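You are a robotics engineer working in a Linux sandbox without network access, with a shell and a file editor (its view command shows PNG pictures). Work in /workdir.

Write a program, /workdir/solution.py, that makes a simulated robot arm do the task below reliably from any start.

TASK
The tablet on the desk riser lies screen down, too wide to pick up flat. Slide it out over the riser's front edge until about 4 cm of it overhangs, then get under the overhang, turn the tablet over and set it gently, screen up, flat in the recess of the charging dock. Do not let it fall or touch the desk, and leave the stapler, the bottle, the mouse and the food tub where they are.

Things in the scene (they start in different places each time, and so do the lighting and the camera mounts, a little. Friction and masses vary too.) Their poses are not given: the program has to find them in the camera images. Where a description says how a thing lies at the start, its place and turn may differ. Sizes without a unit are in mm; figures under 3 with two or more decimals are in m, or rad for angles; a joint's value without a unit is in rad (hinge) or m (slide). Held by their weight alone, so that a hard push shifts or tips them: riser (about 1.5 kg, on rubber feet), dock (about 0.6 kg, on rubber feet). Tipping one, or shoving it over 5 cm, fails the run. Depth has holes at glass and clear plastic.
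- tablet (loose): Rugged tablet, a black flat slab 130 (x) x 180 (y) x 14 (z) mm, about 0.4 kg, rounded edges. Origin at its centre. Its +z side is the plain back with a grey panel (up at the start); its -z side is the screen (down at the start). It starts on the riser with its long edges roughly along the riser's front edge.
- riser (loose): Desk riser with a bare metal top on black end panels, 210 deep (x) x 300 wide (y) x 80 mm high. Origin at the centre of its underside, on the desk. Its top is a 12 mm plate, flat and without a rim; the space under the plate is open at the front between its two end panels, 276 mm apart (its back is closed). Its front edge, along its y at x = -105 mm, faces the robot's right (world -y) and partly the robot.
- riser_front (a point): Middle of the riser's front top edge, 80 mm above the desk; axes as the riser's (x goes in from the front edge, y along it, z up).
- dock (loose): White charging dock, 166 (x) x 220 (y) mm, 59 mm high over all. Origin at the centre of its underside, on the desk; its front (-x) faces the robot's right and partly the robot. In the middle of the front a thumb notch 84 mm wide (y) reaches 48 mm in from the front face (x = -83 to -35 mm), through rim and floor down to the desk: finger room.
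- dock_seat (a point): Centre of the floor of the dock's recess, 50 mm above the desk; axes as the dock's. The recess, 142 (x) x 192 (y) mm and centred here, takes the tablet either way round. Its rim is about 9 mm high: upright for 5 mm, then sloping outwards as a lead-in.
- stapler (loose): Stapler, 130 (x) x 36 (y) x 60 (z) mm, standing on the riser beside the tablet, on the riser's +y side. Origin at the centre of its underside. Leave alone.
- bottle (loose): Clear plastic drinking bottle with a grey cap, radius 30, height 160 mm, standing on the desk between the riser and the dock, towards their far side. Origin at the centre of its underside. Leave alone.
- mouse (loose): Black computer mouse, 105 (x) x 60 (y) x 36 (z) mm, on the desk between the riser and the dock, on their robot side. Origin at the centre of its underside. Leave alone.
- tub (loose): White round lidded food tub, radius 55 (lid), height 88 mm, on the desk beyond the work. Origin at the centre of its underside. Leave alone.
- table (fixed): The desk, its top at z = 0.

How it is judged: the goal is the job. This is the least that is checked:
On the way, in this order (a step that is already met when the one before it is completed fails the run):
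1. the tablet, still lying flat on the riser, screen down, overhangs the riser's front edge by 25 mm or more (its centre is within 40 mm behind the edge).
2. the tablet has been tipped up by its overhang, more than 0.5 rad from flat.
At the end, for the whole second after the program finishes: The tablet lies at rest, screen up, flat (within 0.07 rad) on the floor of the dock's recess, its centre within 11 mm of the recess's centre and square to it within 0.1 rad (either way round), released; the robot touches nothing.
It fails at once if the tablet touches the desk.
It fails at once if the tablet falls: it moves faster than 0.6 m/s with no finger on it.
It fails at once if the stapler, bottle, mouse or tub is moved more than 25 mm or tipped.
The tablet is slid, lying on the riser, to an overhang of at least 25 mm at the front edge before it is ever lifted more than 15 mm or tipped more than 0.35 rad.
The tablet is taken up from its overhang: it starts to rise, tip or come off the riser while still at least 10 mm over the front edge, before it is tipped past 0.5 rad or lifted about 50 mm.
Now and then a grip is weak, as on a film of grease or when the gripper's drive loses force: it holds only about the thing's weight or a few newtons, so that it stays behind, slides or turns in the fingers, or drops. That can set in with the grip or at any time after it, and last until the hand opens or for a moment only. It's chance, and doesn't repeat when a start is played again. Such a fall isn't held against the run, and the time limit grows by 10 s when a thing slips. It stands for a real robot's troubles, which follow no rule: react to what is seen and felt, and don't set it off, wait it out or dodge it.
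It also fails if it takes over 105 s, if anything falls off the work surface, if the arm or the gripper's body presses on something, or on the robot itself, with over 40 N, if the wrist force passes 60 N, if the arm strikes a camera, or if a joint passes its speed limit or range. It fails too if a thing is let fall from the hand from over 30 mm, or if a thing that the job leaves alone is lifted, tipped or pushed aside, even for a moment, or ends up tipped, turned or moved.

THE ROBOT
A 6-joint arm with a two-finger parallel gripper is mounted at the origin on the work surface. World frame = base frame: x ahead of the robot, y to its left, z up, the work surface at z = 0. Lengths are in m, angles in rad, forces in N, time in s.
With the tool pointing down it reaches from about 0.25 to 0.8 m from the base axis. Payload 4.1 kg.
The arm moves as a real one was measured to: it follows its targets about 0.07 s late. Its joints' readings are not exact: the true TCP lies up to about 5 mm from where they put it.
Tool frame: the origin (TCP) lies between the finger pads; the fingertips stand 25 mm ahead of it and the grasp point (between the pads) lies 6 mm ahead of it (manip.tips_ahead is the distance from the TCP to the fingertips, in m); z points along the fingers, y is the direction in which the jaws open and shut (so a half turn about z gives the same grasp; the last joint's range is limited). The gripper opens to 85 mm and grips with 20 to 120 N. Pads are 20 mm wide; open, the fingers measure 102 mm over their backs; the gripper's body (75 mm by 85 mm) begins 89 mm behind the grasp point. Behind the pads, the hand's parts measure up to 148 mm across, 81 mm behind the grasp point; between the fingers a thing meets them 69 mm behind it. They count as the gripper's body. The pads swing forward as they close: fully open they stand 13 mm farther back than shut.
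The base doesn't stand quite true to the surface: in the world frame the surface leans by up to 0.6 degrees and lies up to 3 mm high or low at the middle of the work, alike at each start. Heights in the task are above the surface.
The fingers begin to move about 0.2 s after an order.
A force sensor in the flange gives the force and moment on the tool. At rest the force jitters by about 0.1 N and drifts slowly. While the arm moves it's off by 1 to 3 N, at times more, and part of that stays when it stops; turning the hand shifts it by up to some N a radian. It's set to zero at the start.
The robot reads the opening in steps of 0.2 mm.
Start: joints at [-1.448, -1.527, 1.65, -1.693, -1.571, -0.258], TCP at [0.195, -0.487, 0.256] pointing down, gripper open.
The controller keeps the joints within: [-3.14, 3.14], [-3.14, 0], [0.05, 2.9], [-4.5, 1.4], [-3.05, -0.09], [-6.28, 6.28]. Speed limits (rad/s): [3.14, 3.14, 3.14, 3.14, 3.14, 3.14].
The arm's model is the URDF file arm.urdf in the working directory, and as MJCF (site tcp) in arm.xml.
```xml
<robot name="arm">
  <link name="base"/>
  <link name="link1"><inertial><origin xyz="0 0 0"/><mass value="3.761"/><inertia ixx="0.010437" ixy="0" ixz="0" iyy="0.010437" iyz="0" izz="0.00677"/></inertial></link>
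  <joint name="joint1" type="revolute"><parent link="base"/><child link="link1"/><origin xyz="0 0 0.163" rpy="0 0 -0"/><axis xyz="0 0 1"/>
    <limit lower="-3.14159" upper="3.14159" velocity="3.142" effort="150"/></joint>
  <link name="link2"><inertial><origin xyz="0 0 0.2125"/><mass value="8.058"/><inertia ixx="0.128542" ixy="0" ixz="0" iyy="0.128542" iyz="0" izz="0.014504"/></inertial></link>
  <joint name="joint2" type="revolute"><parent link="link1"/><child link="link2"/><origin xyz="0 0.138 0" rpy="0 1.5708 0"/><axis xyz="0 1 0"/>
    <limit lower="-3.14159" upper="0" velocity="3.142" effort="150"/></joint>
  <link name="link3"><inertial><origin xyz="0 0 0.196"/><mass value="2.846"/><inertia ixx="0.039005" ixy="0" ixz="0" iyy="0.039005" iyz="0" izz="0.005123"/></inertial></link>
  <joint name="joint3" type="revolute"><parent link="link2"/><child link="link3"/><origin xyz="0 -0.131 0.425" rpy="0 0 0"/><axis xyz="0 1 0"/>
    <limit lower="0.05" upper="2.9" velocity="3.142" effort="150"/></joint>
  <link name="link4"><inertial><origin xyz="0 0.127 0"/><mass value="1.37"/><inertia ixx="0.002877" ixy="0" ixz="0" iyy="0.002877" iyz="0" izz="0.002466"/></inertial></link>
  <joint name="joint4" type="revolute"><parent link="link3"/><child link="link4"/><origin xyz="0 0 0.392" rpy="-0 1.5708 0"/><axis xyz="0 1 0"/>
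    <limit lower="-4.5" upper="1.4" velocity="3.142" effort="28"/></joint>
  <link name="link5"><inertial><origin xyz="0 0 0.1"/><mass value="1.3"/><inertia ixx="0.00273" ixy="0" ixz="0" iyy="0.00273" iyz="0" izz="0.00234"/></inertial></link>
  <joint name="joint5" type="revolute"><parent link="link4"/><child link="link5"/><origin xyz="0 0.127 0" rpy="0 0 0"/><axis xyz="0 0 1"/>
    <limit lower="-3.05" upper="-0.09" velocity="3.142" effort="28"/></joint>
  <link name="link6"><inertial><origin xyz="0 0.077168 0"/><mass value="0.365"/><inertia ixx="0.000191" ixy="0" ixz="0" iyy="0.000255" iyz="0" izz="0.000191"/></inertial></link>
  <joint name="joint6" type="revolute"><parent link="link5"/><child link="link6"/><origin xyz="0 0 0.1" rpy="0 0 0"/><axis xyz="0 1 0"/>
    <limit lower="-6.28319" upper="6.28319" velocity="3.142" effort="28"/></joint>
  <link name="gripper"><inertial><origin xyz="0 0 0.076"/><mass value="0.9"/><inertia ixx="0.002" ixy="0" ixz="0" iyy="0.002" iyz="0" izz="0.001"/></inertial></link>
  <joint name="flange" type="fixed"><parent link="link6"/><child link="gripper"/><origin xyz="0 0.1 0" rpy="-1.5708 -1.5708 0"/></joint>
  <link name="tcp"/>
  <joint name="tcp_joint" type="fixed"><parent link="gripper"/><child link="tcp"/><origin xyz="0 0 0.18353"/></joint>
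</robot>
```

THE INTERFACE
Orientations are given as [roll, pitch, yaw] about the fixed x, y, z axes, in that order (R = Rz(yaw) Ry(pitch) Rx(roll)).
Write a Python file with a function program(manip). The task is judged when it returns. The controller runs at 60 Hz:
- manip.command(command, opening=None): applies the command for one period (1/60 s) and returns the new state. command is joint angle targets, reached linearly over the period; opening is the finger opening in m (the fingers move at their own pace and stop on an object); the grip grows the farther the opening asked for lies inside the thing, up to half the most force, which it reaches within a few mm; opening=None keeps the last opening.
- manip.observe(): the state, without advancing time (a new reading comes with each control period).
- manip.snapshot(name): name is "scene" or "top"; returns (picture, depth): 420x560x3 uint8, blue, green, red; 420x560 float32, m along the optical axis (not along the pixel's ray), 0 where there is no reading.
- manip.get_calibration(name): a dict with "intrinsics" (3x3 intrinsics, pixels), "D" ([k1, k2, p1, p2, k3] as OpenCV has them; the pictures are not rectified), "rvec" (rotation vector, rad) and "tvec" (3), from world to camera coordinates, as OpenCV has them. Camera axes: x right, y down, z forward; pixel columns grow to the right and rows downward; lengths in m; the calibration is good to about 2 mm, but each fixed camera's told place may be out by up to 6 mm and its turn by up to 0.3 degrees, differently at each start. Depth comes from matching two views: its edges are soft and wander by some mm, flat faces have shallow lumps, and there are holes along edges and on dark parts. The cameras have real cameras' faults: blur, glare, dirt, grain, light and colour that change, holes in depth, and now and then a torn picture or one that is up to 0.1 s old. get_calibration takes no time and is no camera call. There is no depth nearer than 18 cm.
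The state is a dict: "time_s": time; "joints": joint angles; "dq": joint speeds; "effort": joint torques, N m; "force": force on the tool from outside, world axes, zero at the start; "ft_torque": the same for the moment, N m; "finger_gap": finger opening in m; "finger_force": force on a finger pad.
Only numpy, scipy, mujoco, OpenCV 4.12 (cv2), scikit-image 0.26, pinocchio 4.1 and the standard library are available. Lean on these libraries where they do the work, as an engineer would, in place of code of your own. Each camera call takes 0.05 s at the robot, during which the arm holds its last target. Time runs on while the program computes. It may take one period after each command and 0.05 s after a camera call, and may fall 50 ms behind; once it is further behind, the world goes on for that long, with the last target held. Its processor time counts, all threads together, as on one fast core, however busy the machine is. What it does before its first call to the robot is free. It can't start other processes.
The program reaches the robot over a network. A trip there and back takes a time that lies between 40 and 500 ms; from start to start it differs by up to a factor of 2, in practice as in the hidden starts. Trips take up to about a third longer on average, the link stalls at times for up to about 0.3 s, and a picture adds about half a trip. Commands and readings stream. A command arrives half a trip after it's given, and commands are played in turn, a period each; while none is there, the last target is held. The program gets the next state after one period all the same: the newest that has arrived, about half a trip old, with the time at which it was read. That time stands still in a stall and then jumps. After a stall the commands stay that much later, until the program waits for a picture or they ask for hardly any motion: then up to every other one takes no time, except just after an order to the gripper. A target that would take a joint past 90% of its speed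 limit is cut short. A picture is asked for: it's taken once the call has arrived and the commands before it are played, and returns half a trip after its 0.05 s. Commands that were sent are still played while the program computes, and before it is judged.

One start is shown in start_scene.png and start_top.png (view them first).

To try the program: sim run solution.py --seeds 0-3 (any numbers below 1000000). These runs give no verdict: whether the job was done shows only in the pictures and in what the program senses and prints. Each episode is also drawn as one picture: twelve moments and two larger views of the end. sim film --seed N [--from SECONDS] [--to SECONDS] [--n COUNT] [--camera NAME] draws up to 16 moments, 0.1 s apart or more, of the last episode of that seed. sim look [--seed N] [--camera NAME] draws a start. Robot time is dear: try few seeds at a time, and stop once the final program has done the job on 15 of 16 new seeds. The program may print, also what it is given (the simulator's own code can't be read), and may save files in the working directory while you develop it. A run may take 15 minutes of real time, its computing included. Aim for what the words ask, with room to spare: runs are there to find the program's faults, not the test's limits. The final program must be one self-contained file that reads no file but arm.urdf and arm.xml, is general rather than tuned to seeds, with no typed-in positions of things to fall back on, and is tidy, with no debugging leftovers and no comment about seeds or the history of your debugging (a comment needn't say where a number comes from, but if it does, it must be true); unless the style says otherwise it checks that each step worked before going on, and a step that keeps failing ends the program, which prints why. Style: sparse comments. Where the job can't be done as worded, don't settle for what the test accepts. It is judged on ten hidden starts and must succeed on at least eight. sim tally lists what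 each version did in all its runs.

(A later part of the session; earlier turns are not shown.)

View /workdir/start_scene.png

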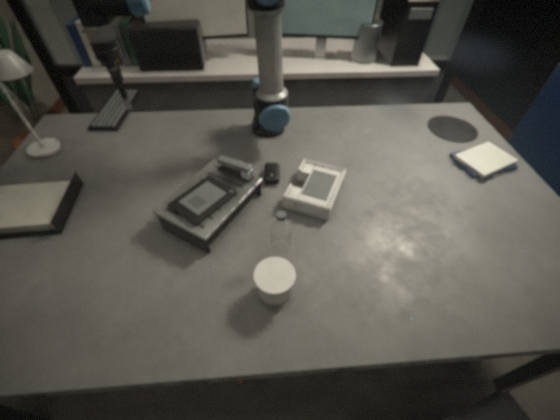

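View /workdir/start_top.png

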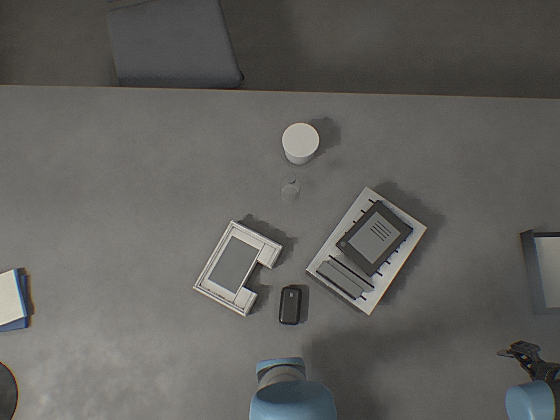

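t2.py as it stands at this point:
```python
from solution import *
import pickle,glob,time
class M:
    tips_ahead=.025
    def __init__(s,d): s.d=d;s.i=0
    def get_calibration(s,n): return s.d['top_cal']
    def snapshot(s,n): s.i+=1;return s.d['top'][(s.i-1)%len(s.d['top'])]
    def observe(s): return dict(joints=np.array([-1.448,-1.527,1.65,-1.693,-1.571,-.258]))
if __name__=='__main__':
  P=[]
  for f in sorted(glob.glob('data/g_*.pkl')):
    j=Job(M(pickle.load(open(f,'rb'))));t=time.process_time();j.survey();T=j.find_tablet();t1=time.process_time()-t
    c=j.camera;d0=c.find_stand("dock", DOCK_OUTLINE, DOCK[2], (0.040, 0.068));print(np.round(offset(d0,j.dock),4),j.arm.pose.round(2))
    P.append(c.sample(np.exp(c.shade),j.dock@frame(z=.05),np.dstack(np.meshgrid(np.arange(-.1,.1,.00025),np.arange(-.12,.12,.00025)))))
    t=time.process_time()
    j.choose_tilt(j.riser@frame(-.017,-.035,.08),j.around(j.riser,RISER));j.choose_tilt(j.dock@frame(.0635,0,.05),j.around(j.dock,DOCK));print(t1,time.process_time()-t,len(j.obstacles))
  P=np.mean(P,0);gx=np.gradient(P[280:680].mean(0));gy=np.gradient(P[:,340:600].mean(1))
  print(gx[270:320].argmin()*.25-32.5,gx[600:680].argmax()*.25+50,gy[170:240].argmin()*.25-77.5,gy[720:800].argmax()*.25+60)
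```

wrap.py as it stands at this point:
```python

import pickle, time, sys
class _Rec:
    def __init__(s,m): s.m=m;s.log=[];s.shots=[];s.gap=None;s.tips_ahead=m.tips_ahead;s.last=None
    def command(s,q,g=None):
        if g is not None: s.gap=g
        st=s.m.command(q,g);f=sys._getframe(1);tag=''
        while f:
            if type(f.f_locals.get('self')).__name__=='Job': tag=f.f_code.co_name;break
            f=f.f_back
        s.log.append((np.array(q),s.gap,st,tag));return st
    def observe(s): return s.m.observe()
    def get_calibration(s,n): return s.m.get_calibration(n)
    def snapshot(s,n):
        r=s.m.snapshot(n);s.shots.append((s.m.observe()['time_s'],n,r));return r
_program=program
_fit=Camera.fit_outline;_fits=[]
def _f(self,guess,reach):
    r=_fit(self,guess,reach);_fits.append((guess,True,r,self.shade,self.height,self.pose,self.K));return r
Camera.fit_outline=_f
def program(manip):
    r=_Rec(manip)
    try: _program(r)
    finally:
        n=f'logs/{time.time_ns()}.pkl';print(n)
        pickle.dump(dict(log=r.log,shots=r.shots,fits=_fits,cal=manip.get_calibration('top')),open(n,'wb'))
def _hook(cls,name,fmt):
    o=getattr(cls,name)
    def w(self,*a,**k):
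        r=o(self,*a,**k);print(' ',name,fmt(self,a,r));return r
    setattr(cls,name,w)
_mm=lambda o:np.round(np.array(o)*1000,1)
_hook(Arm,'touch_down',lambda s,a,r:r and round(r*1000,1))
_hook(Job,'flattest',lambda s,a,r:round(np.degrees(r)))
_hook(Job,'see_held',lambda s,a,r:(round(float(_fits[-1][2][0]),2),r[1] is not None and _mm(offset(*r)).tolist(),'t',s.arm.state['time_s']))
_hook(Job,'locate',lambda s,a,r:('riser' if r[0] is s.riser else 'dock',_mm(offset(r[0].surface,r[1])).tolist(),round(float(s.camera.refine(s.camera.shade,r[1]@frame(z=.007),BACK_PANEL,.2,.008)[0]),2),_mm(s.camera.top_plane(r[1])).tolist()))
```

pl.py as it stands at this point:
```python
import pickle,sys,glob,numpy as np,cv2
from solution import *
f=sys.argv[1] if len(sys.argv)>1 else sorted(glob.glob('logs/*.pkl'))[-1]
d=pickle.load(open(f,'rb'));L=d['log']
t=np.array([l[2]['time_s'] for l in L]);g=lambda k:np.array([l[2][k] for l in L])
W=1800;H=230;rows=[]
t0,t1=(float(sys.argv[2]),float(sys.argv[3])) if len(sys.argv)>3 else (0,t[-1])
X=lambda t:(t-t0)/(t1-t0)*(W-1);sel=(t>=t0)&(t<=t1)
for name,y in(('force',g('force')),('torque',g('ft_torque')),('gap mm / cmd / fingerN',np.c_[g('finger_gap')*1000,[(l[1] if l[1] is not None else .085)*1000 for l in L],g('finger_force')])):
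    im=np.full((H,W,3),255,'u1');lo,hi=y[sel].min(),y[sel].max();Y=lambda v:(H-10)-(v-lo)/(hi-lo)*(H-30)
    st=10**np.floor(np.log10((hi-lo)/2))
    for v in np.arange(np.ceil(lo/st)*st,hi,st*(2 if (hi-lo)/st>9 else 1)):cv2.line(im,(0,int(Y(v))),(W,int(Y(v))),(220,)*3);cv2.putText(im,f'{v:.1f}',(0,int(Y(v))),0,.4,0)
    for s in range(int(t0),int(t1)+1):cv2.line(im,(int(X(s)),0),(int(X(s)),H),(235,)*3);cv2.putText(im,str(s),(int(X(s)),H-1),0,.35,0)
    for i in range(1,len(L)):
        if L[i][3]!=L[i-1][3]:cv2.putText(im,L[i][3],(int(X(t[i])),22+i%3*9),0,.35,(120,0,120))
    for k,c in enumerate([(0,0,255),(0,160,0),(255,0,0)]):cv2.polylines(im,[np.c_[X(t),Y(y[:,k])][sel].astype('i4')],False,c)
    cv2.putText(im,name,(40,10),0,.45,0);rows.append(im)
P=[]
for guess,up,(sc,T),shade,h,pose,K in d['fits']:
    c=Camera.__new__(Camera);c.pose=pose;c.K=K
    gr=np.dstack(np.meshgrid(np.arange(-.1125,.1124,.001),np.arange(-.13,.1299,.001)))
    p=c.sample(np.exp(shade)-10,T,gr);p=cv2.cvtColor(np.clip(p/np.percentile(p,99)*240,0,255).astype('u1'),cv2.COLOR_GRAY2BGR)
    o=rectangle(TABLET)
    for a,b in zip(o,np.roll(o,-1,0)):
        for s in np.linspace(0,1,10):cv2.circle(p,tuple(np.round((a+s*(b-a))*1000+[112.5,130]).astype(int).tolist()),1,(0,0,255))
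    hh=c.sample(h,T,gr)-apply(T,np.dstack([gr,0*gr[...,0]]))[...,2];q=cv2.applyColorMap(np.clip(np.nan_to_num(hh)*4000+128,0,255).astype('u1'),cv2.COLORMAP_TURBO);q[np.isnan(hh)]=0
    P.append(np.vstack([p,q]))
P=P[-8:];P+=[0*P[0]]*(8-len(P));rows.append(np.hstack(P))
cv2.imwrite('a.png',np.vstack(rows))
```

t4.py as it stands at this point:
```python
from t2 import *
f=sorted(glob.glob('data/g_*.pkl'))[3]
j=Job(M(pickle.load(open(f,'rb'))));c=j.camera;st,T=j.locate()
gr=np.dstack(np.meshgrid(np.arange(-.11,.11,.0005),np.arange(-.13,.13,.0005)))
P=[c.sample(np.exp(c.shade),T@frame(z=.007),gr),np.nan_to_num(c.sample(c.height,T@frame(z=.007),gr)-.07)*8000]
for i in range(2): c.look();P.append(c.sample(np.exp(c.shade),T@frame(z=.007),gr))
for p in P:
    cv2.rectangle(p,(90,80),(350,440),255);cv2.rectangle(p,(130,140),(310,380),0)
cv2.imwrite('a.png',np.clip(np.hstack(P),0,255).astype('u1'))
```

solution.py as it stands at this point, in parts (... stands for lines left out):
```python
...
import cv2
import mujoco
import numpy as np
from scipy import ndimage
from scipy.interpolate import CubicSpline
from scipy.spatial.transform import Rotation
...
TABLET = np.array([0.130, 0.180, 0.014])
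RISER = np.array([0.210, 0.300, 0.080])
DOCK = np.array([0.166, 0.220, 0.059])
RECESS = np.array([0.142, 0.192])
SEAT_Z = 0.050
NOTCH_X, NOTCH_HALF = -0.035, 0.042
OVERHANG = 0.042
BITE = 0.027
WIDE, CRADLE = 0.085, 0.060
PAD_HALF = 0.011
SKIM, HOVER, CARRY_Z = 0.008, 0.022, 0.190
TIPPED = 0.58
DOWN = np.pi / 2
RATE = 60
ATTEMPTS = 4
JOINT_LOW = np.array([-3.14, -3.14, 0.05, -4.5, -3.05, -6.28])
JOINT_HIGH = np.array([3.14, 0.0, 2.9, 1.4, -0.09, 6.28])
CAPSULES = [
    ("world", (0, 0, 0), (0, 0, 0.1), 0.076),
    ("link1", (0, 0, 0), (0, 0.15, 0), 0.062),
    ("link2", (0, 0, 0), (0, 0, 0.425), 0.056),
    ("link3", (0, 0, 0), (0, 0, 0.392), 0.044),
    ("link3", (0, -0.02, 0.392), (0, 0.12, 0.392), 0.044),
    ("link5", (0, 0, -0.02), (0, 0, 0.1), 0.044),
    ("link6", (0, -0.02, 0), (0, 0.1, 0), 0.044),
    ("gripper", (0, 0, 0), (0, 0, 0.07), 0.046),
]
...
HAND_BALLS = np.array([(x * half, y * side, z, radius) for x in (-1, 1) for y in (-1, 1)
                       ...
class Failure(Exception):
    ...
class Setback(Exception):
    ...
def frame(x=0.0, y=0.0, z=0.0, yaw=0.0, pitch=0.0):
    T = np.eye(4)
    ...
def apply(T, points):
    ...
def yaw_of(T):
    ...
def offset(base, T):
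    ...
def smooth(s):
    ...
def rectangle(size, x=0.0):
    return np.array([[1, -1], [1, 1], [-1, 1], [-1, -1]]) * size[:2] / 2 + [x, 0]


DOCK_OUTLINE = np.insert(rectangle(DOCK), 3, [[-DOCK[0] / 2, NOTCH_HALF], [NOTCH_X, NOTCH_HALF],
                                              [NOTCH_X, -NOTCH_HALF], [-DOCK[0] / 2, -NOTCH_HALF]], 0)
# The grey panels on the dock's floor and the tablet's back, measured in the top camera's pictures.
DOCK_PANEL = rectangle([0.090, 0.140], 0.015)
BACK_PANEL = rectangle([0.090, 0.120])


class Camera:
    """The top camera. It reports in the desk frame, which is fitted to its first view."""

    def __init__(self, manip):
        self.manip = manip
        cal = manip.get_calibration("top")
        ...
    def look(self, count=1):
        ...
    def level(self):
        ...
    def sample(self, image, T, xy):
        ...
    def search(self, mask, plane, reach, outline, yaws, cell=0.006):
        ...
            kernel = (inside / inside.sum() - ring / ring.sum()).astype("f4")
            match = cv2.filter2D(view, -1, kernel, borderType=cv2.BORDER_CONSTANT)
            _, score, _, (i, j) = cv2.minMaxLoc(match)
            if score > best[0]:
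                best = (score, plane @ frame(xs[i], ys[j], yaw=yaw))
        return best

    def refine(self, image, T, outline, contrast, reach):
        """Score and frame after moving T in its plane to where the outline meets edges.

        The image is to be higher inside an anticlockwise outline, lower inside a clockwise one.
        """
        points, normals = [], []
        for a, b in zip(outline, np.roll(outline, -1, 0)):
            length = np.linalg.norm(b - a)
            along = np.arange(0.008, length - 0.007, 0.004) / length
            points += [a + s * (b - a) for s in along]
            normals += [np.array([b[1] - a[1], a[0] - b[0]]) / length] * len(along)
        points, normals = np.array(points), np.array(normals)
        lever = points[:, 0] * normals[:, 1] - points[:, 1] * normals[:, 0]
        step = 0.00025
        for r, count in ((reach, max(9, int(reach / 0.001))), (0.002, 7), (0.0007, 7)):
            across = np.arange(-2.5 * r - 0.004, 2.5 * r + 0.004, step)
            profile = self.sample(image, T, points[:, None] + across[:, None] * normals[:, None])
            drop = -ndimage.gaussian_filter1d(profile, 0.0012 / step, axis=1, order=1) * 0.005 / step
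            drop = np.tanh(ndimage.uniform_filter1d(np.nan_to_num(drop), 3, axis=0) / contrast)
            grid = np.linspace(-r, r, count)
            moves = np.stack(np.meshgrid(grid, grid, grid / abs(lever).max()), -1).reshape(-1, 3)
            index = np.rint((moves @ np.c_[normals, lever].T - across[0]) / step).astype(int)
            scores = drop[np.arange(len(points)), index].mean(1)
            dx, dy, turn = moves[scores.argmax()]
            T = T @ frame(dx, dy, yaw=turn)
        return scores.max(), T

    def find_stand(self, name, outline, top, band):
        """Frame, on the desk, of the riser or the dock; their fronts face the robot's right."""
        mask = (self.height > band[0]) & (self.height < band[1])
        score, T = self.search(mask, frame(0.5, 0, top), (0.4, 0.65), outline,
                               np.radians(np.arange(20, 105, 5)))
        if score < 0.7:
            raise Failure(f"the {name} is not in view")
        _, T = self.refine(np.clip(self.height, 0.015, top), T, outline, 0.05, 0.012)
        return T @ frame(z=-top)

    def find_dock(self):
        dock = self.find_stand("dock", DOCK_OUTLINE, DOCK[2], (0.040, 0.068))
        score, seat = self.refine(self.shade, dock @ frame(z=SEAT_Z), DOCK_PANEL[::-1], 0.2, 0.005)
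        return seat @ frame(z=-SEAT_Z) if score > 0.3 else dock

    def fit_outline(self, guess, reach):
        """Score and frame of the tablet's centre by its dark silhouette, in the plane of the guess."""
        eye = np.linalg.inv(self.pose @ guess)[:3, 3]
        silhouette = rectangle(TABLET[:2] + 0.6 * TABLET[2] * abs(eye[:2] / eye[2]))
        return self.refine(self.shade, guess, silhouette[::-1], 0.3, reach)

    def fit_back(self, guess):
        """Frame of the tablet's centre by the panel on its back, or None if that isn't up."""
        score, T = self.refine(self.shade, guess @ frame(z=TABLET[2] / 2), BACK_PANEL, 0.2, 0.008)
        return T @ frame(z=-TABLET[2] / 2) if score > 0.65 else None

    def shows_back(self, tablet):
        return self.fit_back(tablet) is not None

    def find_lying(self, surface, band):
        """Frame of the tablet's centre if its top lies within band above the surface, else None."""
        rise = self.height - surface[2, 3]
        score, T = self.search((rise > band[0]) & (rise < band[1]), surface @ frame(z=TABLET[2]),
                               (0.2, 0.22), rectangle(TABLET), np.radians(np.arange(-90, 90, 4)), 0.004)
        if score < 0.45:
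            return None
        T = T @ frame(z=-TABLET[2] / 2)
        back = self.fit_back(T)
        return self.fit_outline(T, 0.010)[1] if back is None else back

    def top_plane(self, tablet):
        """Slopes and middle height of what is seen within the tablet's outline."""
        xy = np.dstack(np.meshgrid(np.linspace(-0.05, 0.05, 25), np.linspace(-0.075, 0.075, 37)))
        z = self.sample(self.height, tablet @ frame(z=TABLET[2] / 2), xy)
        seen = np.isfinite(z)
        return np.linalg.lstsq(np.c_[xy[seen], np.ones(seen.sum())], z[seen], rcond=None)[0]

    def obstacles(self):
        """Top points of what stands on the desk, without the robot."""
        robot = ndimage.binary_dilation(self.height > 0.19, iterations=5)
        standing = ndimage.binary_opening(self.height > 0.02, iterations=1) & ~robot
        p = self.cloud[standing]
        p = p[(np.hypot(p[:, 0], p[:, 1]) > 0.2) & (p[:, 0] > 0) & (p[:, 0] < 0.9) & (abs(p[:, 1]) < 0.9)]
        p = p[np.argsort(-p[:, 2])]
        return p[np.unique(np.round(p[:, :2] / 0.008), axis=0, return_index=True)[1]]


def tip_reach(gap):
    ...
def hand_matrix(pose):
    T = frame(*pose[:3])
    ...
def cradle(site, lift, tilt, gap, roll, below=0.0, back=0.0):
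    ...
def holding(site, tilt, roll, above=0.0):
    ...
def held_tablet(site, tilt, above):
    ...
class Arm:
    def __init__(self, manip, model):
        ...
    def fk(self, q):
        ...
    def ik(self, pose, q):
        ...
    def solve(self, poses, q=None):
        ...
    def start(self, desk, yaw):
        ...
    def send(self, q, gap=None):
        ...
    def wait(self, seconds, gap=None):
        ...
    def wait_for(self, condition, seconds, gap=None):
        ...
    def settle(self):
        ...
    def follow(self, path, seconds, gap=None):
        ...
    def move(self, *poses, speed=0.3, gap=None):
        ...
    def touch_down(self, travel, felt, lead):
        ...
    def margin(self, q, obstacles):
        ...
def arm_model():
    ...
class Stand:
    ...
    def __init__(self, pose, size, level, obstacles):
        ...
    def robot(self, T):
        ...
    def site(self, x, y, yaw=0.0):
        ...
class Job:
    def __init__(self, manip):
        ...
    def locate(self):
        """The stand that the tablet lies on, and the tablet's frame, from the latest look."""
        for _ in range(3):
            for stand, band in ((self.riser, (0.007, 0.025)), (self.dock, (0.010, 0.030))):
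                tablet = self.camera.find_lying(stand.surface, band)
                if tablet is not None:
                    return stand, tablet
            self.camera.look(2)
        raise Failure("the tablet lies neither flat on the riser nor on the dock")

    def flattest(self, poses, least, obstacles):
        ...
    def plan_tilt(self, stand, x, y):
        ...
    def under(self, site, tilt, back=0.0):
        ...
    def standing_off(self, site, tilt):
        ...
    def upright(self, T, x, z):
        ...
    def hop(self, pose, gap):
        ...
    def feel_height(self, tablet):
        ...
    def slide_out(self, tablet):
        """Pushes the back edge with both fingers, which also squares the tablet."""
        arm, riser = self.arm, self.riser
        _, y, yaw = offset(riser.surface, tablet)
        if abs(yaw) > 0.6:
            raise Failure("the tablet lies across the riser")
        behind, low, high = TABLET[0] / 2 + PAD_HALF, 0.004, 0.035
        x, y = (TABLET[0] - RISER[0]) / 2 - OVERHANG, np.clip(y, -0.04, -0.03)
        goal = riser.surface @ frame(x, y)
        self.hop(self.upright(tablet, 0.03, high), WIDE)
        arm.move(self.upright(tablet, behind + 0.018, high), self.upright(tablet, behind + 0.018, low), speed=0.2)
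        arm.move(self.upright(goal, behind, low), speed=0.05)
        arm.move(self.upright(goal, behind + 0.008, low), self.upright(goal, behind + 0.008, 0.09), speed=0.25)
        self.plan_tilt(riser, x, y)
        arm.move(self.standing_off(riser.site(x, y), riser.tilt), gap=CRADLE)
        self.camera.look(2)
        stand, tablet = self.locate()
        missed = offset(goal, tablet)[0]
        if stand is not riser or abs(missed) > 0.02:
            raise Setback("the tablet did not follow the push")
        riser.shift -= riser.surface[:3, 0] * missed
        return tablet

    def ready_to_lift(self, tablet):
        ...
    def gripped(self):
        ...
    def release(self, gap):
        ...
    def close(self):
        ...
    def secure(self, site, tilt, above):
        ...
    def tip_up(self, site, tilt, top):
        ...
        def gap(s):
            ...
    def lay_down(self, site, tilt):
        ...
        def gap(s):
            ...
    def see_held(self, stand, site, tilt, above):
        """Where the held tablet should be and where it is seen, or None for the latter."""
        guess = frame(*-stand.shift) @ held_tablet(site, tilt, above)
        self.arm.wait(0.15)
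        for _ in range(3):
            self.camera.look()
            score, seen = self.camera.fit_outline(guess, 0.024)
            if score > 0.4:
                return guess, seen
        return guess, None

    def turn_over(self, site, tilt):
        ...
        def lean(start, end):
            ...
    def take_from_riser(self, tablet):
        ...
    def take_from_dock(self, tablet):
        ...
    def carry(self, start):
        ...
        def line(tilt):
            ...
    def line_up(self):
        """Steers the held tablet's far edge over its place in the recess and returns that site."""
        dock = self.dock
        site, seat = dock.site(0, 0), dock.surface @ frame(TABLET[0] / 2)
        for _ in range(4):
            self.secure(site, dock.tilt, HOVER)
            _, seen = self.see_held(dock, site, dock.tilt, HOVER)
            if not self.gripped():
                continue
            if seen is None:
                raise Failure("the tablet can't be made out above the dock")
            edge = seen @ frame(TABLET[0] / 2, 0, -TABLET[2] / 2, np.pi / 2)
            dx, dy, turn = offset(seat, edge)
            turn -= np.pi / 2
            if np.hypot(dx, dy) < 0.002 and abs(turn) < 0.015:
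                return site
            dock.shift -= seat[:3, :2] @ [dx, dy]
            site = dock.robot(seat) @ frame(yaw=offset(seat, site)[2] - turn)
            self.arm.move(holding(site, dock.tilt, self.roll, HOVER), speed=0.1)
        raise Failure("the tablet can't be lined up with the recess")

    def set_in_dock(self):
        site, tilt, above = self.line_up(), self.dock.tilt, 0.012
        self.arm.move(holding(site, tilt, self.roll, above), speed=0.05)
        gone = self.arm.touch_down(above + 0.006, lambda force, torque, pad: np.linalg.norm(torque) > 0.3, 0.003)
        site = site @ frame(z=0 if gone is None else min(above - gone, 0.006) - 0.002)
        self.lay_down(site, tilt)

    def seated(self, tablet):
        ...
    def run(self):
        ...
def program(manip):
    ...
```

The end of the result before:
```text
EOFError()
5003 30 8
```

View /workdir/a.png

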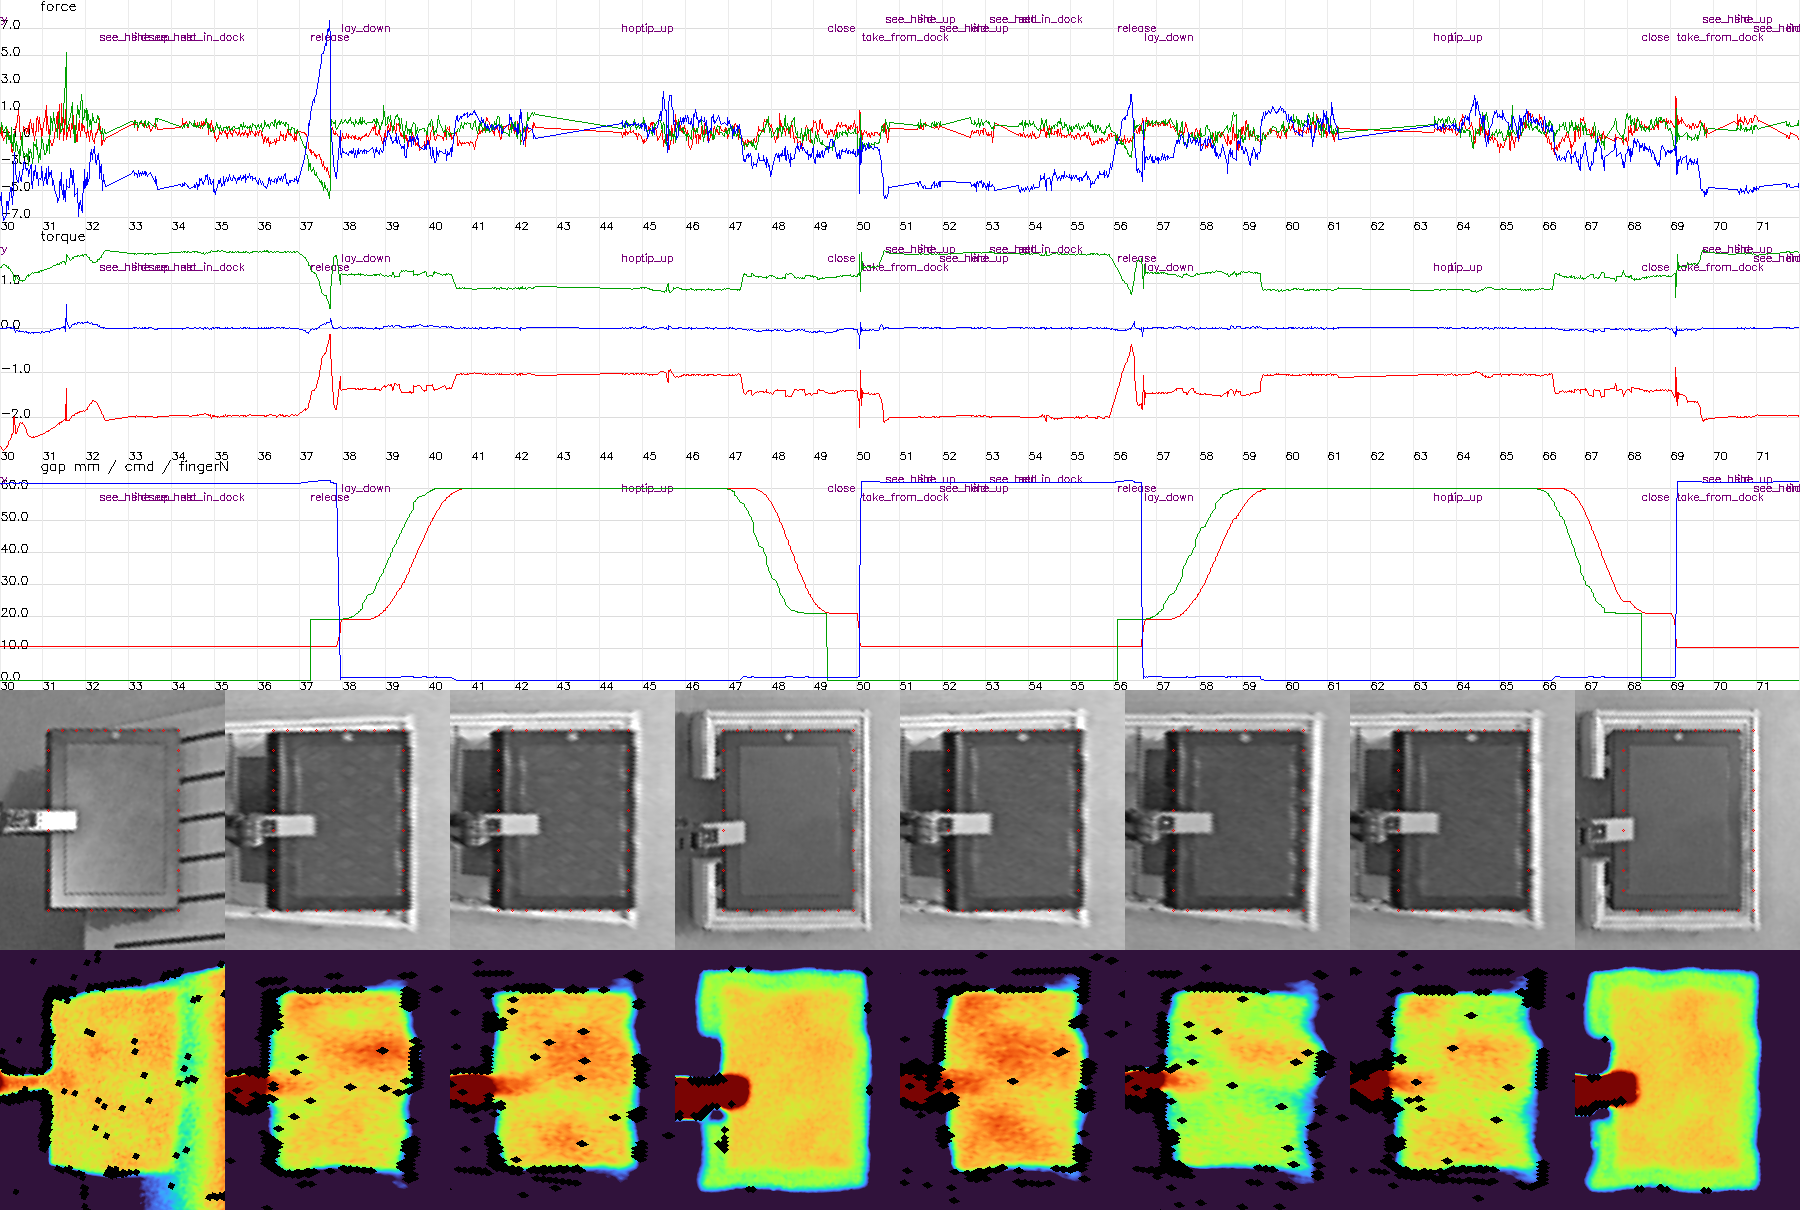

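```bash
cd /workdir; python3 - <<'E'
s=open('solution.py').read()
def rep(a,b):
    global s
    assert s.count(a)==1,(s.count(a),a);s=s.replace(a,b)
rep('''            drop = np.tanh(ndimage.uniform_filter1d(np.nan_to_num(drop), 3, axis=0) / contrast)
''','''            drop = ndimage.uniform_filter1d(np.nan_to_num(drop), 3, axis=0) / contrast
''')
rep('''            scores = drop[np.arange(len(points)), index].mean(1)
            dx, dy, turn = moves[scores.argmax()]
            T = T @ frame(dx, dy, yaw=turn)
        return scores.max(), T
''','''            rows = np.arange(len(points))
            votes = np.tanh(drop) if r == reach else np.arcsinh(drop)
            best = votes[rows, index].sum(1).argmax()
            T = T @ frame(*moves[best, :2], yaw=moves[best, 2])
        return np.tanh(drop[rows, index[best]]).mean(), T
''')
rep("def find_lying(self, surface, band):","def find_lying(self, surface, band, reach):")
rep("self.fit_outline(T, 0.010)[1]","self.fit_outline(T, reach)[1]")
rep('''            for stand, band in ((self.riser, (0.007, 0.025)), (self.dock, (0.010, 0.030))):
                tablet = self.camera.find_lying(stand.surface, band)
                if tablet is not None:
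                    return stand, tablet
''','''            tablet = self.camera.find_lying(self.riser.surface, (0.007, 0.025), 0.008)
            if tablet is not None and np.hypot(*self.camera.top_plane(tablet)[:2]) < 0.08:
                return self.riser, tablet
            tablet = self.camera.find_lying(self.dock.surface, (0.011, 0.030), 0.024)
            if tablet is not None:
                return self.dock, tablet
''')
rep('''        z = self.sample(self.height, tablet @ frame(z=TABLET[2] / 2), xy)
''','''        hand = ndimage.binary_dilation(self.height > tablet[2, 3] + 0.03, iterations=4)
        z = self.sample(np.where(hand, np.float32("nan"), self.height), tablet @ frame(z=TABLET[2] / 2), xy)
''')
rep('''    def obstacles(self):''','''    def at_height(self, point, z):
        """The point on the same line of sight that lies at height z."""
        eye = np.linalg.inv(self.pose)[:3, 3]
        return eye + (point - eye) * (z - eye[2]) / (point[2] - eye[2])

    def obstacles(self):''')
rep('''        p = p[np.argsort(-p[:, 2])]
''','''        # Of the clear bottle only the cap has depth, so its body is added around that.
        cap = p[p[:, 2] > 0.152]
        p = np.vstack([p] + [cap + [0.02 * np.cos(a), 0.02 * np.sin(a), -0.01] for a in np.arange(0, 6.28, 0.8)])
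        p = p[np.argsort(-p[:, 2])]
''')
rep('''            _, seen = self.see_held(dock, site, dock.tilt, HOVER)''','''            guess, seen = self.see_held(dock, site, dock.tilt, HOVER)''')
rep('''            edge = seen @ frame(TABLET[0] / 2, 0, -TABLET[2] / 2, np.pi / 2)
            dx, dy, turn = offset(seat, edge)
            turn -= np.pi / 2
            if np.hypot(dx, dy) < 0.002 and abs(turn) < 0.015:
                return site
            dock.shift -= seat[:3, :2] @ [dx, dy]
            site = dock.robot(seat) @ frame(yaw=offset(seat, site)[2] - turn)
            self.arm.move(holding(site, dock.tilt, self.roll, HOVER), speed=0.1)
''','''            middle = [TABLET[0] / 2, 0, 0]
            aim = apply(guess, middle)
            error = self.camera.at_height(apply(seen, middle), aim[2]) - aim
            turn = offset(guess, seen)[2] * np.cos(dock.tilt)
            dock.shift -= error
            site = dock.robot(seat) @ frame(yaw=offset(seat, site)[2] - turn)
            self.arm.move(holding(site, dock.tilt, self.roll, HOVER), speed=0.1)
            if look > 0 and np.linalg.norm(error) < 0.003 and abs(turn) < 0.025:
                return site
''')
rep('''        for _ in range(4):
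            self.secure(site, dock''','''        for look in range(5):
            self.secure(site, dock''')
rep('''        guess = frame(*-stand.shift) @ held_tablet(site, tilt, above)
        self.arm.wait(0.15)''','''        guess = frame(*-stand.shift) @ held_tablet(site, tilt, above)
        self.arm.wait(0.2)''')
# the turn has to be measured against the seat, not against the already turned site
rep("turn = offset(guess, seen)[2] * np.cos(dock.tilt)","turn = offset(seat, seen @ frame(yaw=np.pi / 2))[2] - np.pi / 2")
rep("> 0.3, 0.003)","> 0.3, 0.0022)")
rep('''        self.hop(self.upright(tablet, 0.03, high), WIDE)
        arm.move(self.upright(tablet, behind + 0.018, high), self.upright(tablet, behind + 0.018, low), speed=0.2)
''','''        self.hop(self.upright(tablet, 0.03, high), WIDE)
        for start in behind + np.array([0.024, 0.019, 0.014]):
            if arm.margin(arm.ik(self.upright(tablet, start, low), arm.q), riser.neighbours) > 0.012:
                break
        arm.move(self.upright(tablet, start, high), self.upright(tablet, start, low), speed=0.2)
''')
open('solution.py','w').write(s)
s=open('wrap.py').read()
s=s.replace("self.shade,self.height,self.pose","self.shade.astype('f2'),self.height.astype('f2'),self.pose").replace("n,r));return r","n,(r[0],r[1].astype('f2'))));return r").replace("fits=_fits","fits=_fits[-12:]")
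open('wrap.py','w').write(s)
s=open('pl.py').read()
s=s.replace("    c=Camera.__new__","    shade=shade.astype('f4');h=h.astype('f4');c=Camera.__new__")
open('pl.py','w').write(s)
E
cat > t5.py <<'E'
from t2 import *
for f in sorted(glob.glob('data/g_*.pkl')):
    j=Job(M(pickle.load(open(f,'rb'))));c=j.camera;st,T=j.locate();a=j.arm
    j.plan_tilt(j.dock,0,0);j.plan_tilt(j.riser,-.082,-.035)
    q=a.solve(np.linspace(a.pose,j.upright(T,.1,.004),6))[-1]
    print(np.round(offset(st.surface,T),4),np.degrees([j.riser.tilt,j.dock.tilt]).round(),round(a.margin(q,j.riser.neighbours),3),(j.obstacles[:,2]>.145).sum())
    if f==sorted(glob.glob('data/g_*.pkl'))[2]: J=j
d=pickle.load(open('s3.pkl','rb'));c=J.camera
for sh in d['shots'][7:]:
    c.manip=M(dict(top=[sh[2]]));c.look();T=c.find_lying(J.dock.surface,(.011,.03),.024)
    if T is not None:print(sh[0],np.round(offset(J.dock.surface,T),4),c.top_plane(T).round(4),J.seated(T))
E
python3 t5.py
```

```text
[ 0.0166 -0.0285 -0.0221] [25. 25.] 0.03 52
[ 0.0216 -0.0201  0.1131] [25. 25.] 0.035 53
[ 0.003  -0.0337 -0.0221] [25. 37.] 0.076 55
[ 0.0007 -0.0245 -0.0522] [25. 25.] 0.056 53
[ 0.0105 -0.0418 -0.0791] [25. 25.] 0.076 53
[ 0.0037 -0.043  -0.1572] [25. 25.] 0.033 58
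[ 0.0123 -0.0178 -0.0176] [25. 25.] 0.028 49
[ 0.0216 -0.0279 -0.0221] [25. 25.] 0.076 55
[ 0.0117 -0.0373 -0.1002] [25. 25.] 0.027 53
[ 0.0097 -0.0312 -0.1617] [25. 45.] 0.036 54
[ 0.0213 -0.0191  0.0221] [25. 25.] 0.035 59
[ 0.0157 -0.0338  0.0561] [25. 25.] 0.031 54
[ 0.0178 -0.0462 -0.1304] [25. 41.] 0.076 57
[ 0.0216 -0.039  -0.1387] [25. 33.] 0.076 58
[ 0.0127 -0.0237  0.0477] [25. 41.] 0.076 55
[ 0.0227 -0.0215  0.0131] [25. 25.] 0.037 55
43.1583 [ 0.0024 -0.0002  0.0007] [-0.0026 -0.0045  0.0656] True
43.6583 [ 0.0021 -0.0001 -0.0021] [ 0.005  -0.0083  0.0657] True
44.1917 [ 0.0023 -0.0001  0.0007] [ 0.0181 -0.0148  0.0654] True
62.0333 [ 0.0128  0.0001 -0.0025] [-0.0084 -0.007   0.0654] False
62.6167 [ 0.0128  0.     -0.0021] [-0.0088 -0.0079  0.0649] False
63.1583 [ 0.0128  0.     -0.0021] [ 0.0024 -0.0126  0.0648] False
82.5583 [0.0017 0.0001 0.006 ] [ 0.0179 -0.013   0.0654] True
83.1667 [ 0.0128  0.     -0.0021] [-0.0155 -0.002   0.0656] False
83.7917 [ 0.0128  0.     -0.0021] [-0.0223 -0.005   0.0651] False
101.6 [ 0.0032 -0.      0.0112] [ 0.0011 -0.013   0.0652] True
102.15 [0.0032 0.0002 0.0088] [-0.0005 -0.0086  0.0653] True
102.7333 [ 0.0035 -0.      0.0088] [ 0.0078 -0.0077  0.0654] True
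```

```bash
cd /workdir; cat > t6.py <<'E'
from t2 import *
J=Job(M(pickle.load(open(sorted(glob.glob('data/g_*.pkl'))[2],'rb'))))
d=pickle.load(open('s3.pkl','rb'));c=J.camera;P=[]
for sh in d['shots']:
  if 62<sh[0]<62.1 or 82<sh[0]<83.2:
    c.manip=M(dict(top=[sh[2]]));c.look();S=J.dock.surface;rise=c.height-.05
    sc,T=c.search((rise>.011)&(rise<.03),S@frame(z=.014),(.2,.22),rectangle(TABLET),np.radians(np.arange(-90,90,4)),.004)
    print(sc,offset(S,T))
    for x in(0.002,.0128):
        r=c.fit_outline(S@frame(x,0,.007),.002);print(r[0],offset(S,r[1]))
    gr=np.dstack(np.meshgrid(np.arange(-.11,.11,.0005),np.arange(-.13,.13,.0005)))
    p=c.sample(np.exp(c.shade),S@frame(z=.007),gr);P.append(p);print(p[130:200].mean(0)[60:400:4].round())
cv2.imwrite('a.png',np.clip(np.hstack(P)*1.3,0,255).astype('u1'))
E
python3 t6.py
```

View /workdir/a.png

```text
0.8085453510284424 (np.float64(0.004000000000000226), np.float64(-0.003999999999999726), np.float64(-0.03490658503988662))
0.66651875 (np.float64(0.002006618376550029), np.float64(3.33802673807837e-05), np.float64(0.005673084373201452))
0.73297244 (np.float64(0.012800000000000034), np.float64(3.333333333335742e-05), np.float64(-0.0028365421866005814))
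[105. 125. 143. 140. 127.  78.  59.  65.  64.  56.  66.  74.  75.  75.
  74.  73.  69.  74.  86.  87.  86.  86.  85.  86.  85.  86.  86.  87.
  88.  88.  88.  87.  87.  88.  87.  88.  88.  88.  90.  89.  89.  89.
  89.  90.  90.  90.  90.  91.  91.  90.  90.  90.  91.  92.  91.  90.
  91.  90.  90.  91.  91.  91.  92.  93.  94.  95.  96.  94.  89.  90.
  91.  90.  89.  93. 109. 110. 126. 133. 107. 127. 191. 208. 169. 137.
 136.]
0.7898102402687073 (np.float64(1.1102230246251565e-16), np.float64(-0.0039999999999997815), np.float64(-0.03490658503988662))
0.7041105 (np.float64(0.0015361784787109034), np.float64(3.0505429270327733e-05), np.float64(0.0032417624989722754))
0.721658 (np.float64(0.012763821521289187), np.float64(3.0505429270383244e-05), np.float64(-0.0032417624989722364))
[103. 123. 142. 139. 129.  86.  68.  71.  64.  55.  65.  75.  75.  74.
  74.  74.  69.  73.  85.  86.  86.  85.  85.  85.  85.  85.  86.  86.
  86.  86.  86.  87.  87.  87.  86.  87.  88.  88.  89.  89.  89.  89.
  89.  90.  90.  89.  90.  90.  90.  91.  91.  90.  91.  91.  91.  91.
  90.  90.  90.  90.  90.  92.  92.  93.  93.  94.  96.  95.  89.  90.
  92.  90.  88.  92. 108. 109. 125. 132. 108. 128. 192. 207. 168. 138.
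 135.]
0.8187195062637329 (np.float64(0.004000000000000226), np.float64(2.498001805406602e-16), np.float64(-0.03490658503988662))
0.69825184 (np.float64(0.0015371306737567147), np.float64(2.956664406245091e-05), np.float64(0.0024313218742292348))
0.73163193 (np.float64(0.012833333333333363), np.float64(3.333333333332966e-05), np.float64(-0.0028365421866005814))
[103. 125. 144. 141. 129.  84.  68.  71.  65.  56.  66.  76.  76.  75.
  74.  73.  69.  74.  87.  88.  87.  86.  86.  86.  87.  87.  87.  87.
  88.  88.  88.  88.  88.  88.  89.  89.  89.  89.  89.  91.  90.  90.
  91.  91.  91.  91.  91.  91.  91.  91.  92.  93.  93.  92.  92.  91.
  91.  92.  92.  92.  92.  94.  94.  93.  94.  95.  97.  95.  90.  91.
  92.  92.  91.  94. 110. 110. 125. 133. 109. 129. 194. 210. 170. 139.
 137.]
```

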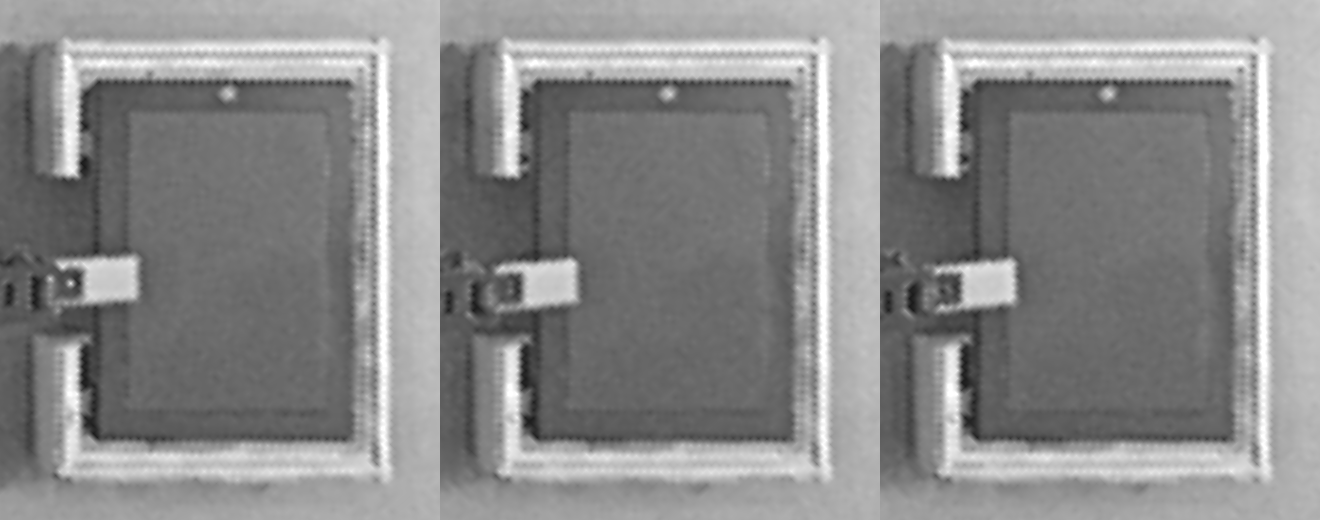

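```bash
cd /workdir; python3 - <<'E'
s=open('solution.py').read()
def rep(a,b):
    global s
    assert s.count(a)==1,(s.count(a),a);s=s.replace(a,b)
rep("def refine(self, image, T, outline, contrast, reach):","def refine(self, image, T, features, reach):")
rep('''where the outline meets edges.

        The image is to be higher inside an anticlockwise outline, lower inside a clockwise one.
''','''where the features meet edges.

        A feature is an anticlockwise outline and how much higher the image is inside than outside.
''')
rep('''        points, normals = [], []
        for a, b in zip(outline, np.roll(outline, -1, 0)):
            length = np.linalg.norm(b - a)
            along = np.arange(0.008, length - 0.007, 0.004) / length
            points += [a + s * (b - a) for s in along]
            normals += [np.array([b[1] - a[1], a[0] - b[0]]) / length] * len(along)
        points, normals = np.array(points), np.array(normals)
''','''        marks = []
        for outline, contrast in features:
            for a, b in zip(outline, np.roll(outline, -1, 0)):
                length = np.linalg.norm(b - a)
                way = (b - a) / length
                marks += [(*(a + s * way), way[1], -way[0], contrast)
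                          for s in np.arange(0.008, length - 0.007, 0.004)]
        points, normals, contrast = np.split(np.array(marks), [2, 4], axis=1)
''')
rep("T, outline, 0.05, 0.012)","T, [(outline, 0.05)], 0.012)")
rep("DOCK_PANEL[::-1], 0.2, 0.005)","[(DOCK_PANEL, -0.2)], 0.005)")
rep("BACK_PANEL, 0.2, 0.008)","[(BACK_PANEL, 0.2)], 0.008)")
rep('''        silhouette = rectangle(TABLET[:2] + 0.6 * TABLET[2] * abs(eye[:2] / eye[2]))
        return self.refine(self.shade, guess, silhouette[::-1], 0.3, reach)
''','''        slant = TABLET[2] * eye[:2] / eye[2]
        features = [(rectangle(TABLET[:2] + 0.6 * abs(slant)), -0.3), (SCREEN - slant / 2, 0.12)]
        return self.refine(self.shade, guess, features, reach)
''')
rep("def fit_outline","def fit_front");s=s.replace("fit_outline","fit_front")
rep("by its dark silhouette, in","by its silhouette and screen, in")
rep("# The grey panels on the dock's floor and the tablet's back, measured in the top camera's pictures.","# Markings, as measured in the top camera's pictures.")
rep("BACK_PANEL = rectangle([0.090, 0.120])\n","BACK_PANEL = rectangle([0.090, 0.120])\nSCREEN = rectangle([0.102, 0.150])\n")
open('solution.py','w').write(s)
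s=open('wrap.py').read().replace("fit_outline","fit_front").replace("BACK_PANEL,.2,.008","[(BACK_PANEL,.2)],.008")
open('wrap.py','w').write(s)
E
python3 t5.py | tail -12
cat > t7.py <<'E'
from solution import *
import pickle,glob
P=[]
for f in sorted(glob.glob('logs/*.pkl'))+['s3.pkl']:
    d=pickle.load(open(f,'rb'))
    for guess,up,(sc,T),shade,h,pose,K in d['fits']:
        if not up: continue
        c=Camera.__new__(Camera);c.pose=pose;c.K=K;c.shade=shade.astype('f4')
        s2,T2=c.fit_front(guess,.024);eye=np.linalg.inv(c.pose@guess)[:3,3]
        s3,T3=c.refine(c.shade,T2@frame(z=.007),[(SCREEN,.12)],.004)
        print(f[-8:],round(sc,2),round(s2,2),np.round(offset(T,T2),4),round(s3,2),np.round(offset(T2,T3),4),(eye/eye[2]).round(2))
        if abs(T[2,0])<.01 and abs(offset(T,T2)[0])<.003:P.append(c.sample(c.shade,T@frame(z=.007),np.dstack(np.meshgrid(np.arange(-.08,.08,.00025),np.arange(-.1,.1,.00025)))))
for p in P:
  gx=np.gradient(ndimage.gaussian_filter1d(p[140:300].mean(0),3));gy=np.gradient(ndimage.gaussian_filter1d(p[:,200:300].mean(1),3))
  print(gx[90:150].argmax()*.25-57.5,gx[490:550].argmin()*.25+42.5,gy[70:130].argmax()*.25-82.5,gy[670:730].argmin()*.25+67.5)
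E
python3 t7.py
```

```text
43.1583 [ 0.0024 -0.0004 -0.005 ] [-0.0027 -0.0047  0.0656] True
43.6583 [ 0.0026 -0.0003 -0.0021] [ 0.004  -0.0078  0.0657] True
44.1917 [ 0.0025 -0.0003 -0.005 ] [ 0.018  -0.015   0.0654] True
62.0333 [ 0.0022 -0.0002  0.006 ] [ 0.0028 -0.005   0.0656] True
62.6167 [ 0.0023 -0.0001  0.006 ] [ 0.0107 -0.0047  0.065 ] True
63.1583 [ 0.0023 -0.0001  0.0031] [ 0.0122 -0.01    0.0649] True
82.5583 [ 0.0021 -0.0001  0.006 ] [ 0.0181 -0.0133  0.0654] True
83.1667 [ 0.002  -0.0001  0.006 ] [-0.0043 -0.0023  0.0658] True
83.7917 [ 0.002  -0.0001  0.0003] [-0.0055 -0.0017  0.0654] True
101.6 [ 0.0033 -0.0001  0.0084] [ 0.0015 -0.0129  0.0652] True
102.15 [ 0.0033 -0.0001  0.0084] [-0.0003 -0.0086  0.0653] True
102.7333 [ 0.0034 -0.0001  0.006 ] [ 0.0075 -0.0076  0.0654] True
9337.pkl 0.75 0.71 [-0.0002 -0.0002  0.0081] 0.67 [0.     0.0006 0.0035] [-0.99  0.14  1.  ]
9337.pkl 0.92 0.89 [-0.0004  0.0008  0.    ] 0.87 [0.     0.0008 0.    ] [-0.34  0.34  1.  ]
9337.pkl 0.94 0.91 [-0.0002  0.0007 -0.0052] 0.88 [-0.      0.0008  0.0035] [-0.34  0.34  1.  ]
9337.pkl 0.97 0.76 [0.0004 0.0012 0.0068] 0.62 [ 0.0027  0.0014 -0.0149] [0.11 0.31 1.  ]
9378.pkl 0.88 0.84 [0.0002 0.0023 0.0168] 0.89 [-0.0003  0.0008 -0.    ] [-1.06  0.17  1.  ]
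9378.pkl 0.89 0.82 [-0.0001  0.0018  0.0108] 0.85 [-0.0002  0.0008 -0.0035] [-0.49  0.33  1.  ]
9378.pkl 0.91 0.86 [-0.0001  0.0009 -0.0004] 0.85 [-0.0003  0.0008 -0.    ] [-0.48  0.33  1.  ]
9378.pkl 0.91 0.76 [-0.0002  0.0013  0.0092] 0.57 [-0.0021  0.001  -0.    ] [0.01 0.28 1.  ]
5720.pkl 0.71 0.75 [-0.0007  0.002   0.0134] 0.82 [ 0.      0.0003 -0.    ] [-0.44  0.39  1.  ]
5720.pkl 0.9 0.88 [-0.0013  0.0004  0.0028] 0.92 [ 0.     0.001 -0.   ] [-0.89  0.15  1.  ]
5720.pkl 0.94 0.92 [-0.0012  0.0005  0.0081] 0.93 [0.     0.001  0.0035] [-0.89  0.14  1.  ]
5720.pkl 0.87 0.75 [-0.0009  0.0013 -0.0025] 0.65 [-0.0016  0.001  -0.01  ] [-0.28  0.1   1.  ]
4649.pkl 0.94 0.89 [ 0.0013 -0.0004  0.0006] 0.89 [0.0006 0.0008 0.0035] [-1.17  0.18  1.  ]
4649.pkl 0.94 0.9 [-0.      0.0013 -0.0024] 0.88 [0.0003 0.0004 0.003 ] [-0.52  0.42  1.  ]
4649.pkl 0.87 0.8 [0.0002 0.0013 0.0051] 0.75 [-0.      0.0004  0.0015] [-0.53  0.42  1.  ]
4649.pkl 0.91 0.88 [0.0009 0.0015 0.002 ] 0.89 [0.0007 0.0008 0.0035] [-0.02  0.36  1.  ]
s3.pkl 0.62 0.5 [-0.0139 -0.0004  0.0056] 0.51 [-0.     -0.0007  0.0035] [-0.46  0.27  1.  ]
s3.pkl 0.94 0.91 [ 0.0009  0.0002 -0.0081] 0.9 [ 0.0002  0.     -0.0035] [-1.4  -0.11  1.  ]
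s3.pkl 0.96 0.91 [ 0.0002 -0.0004  0.    ] 0.89 [ 0.0001 -0.0002  0.    ] [-1.39 -0.12  1.  ]
s3.pkl 0.8 0.76 [ 0.0002 -0.0003 -0.0081] 0.6 [ 0.0012 -0.0003 -0.    ] [-0.28 -0.07  1.  ]
s3.pkl 0.96 0.93 [ 0.0004 -0.     -0.0081] 0.93 [ 0.0002 -0.0002 -0.    ] [-1.4  -0.11  1.  ]
s3.pkl 0.94 0.91 [-0.0021 -0.0003  0.0004] 0.92 [-0.0004  0.     -0.    ] [-1.39 -0.11  1.  ]
s3.pkl 0.92 0.92 [-0.0016  0.      0.0028] 0.93 [ 0.     -0.0007 -0.    ] [-1.4 -0.1  1. ]
s3.pkl 0.74 0.7 [-0.0109 -0.0005  0.0085] 0.66 [ 0.0009 -0.0002 -0.008 ] [-0.28 -0.07  1.  ]
-47.75 50.25 -72.0 76.5
-48.0 49.0 -72.0 76.0
-50.5 47.25 -72.0 76.5
-48.5 50.5 -73.0 77.25
-49.5 49.5 -74.0 73.5
```

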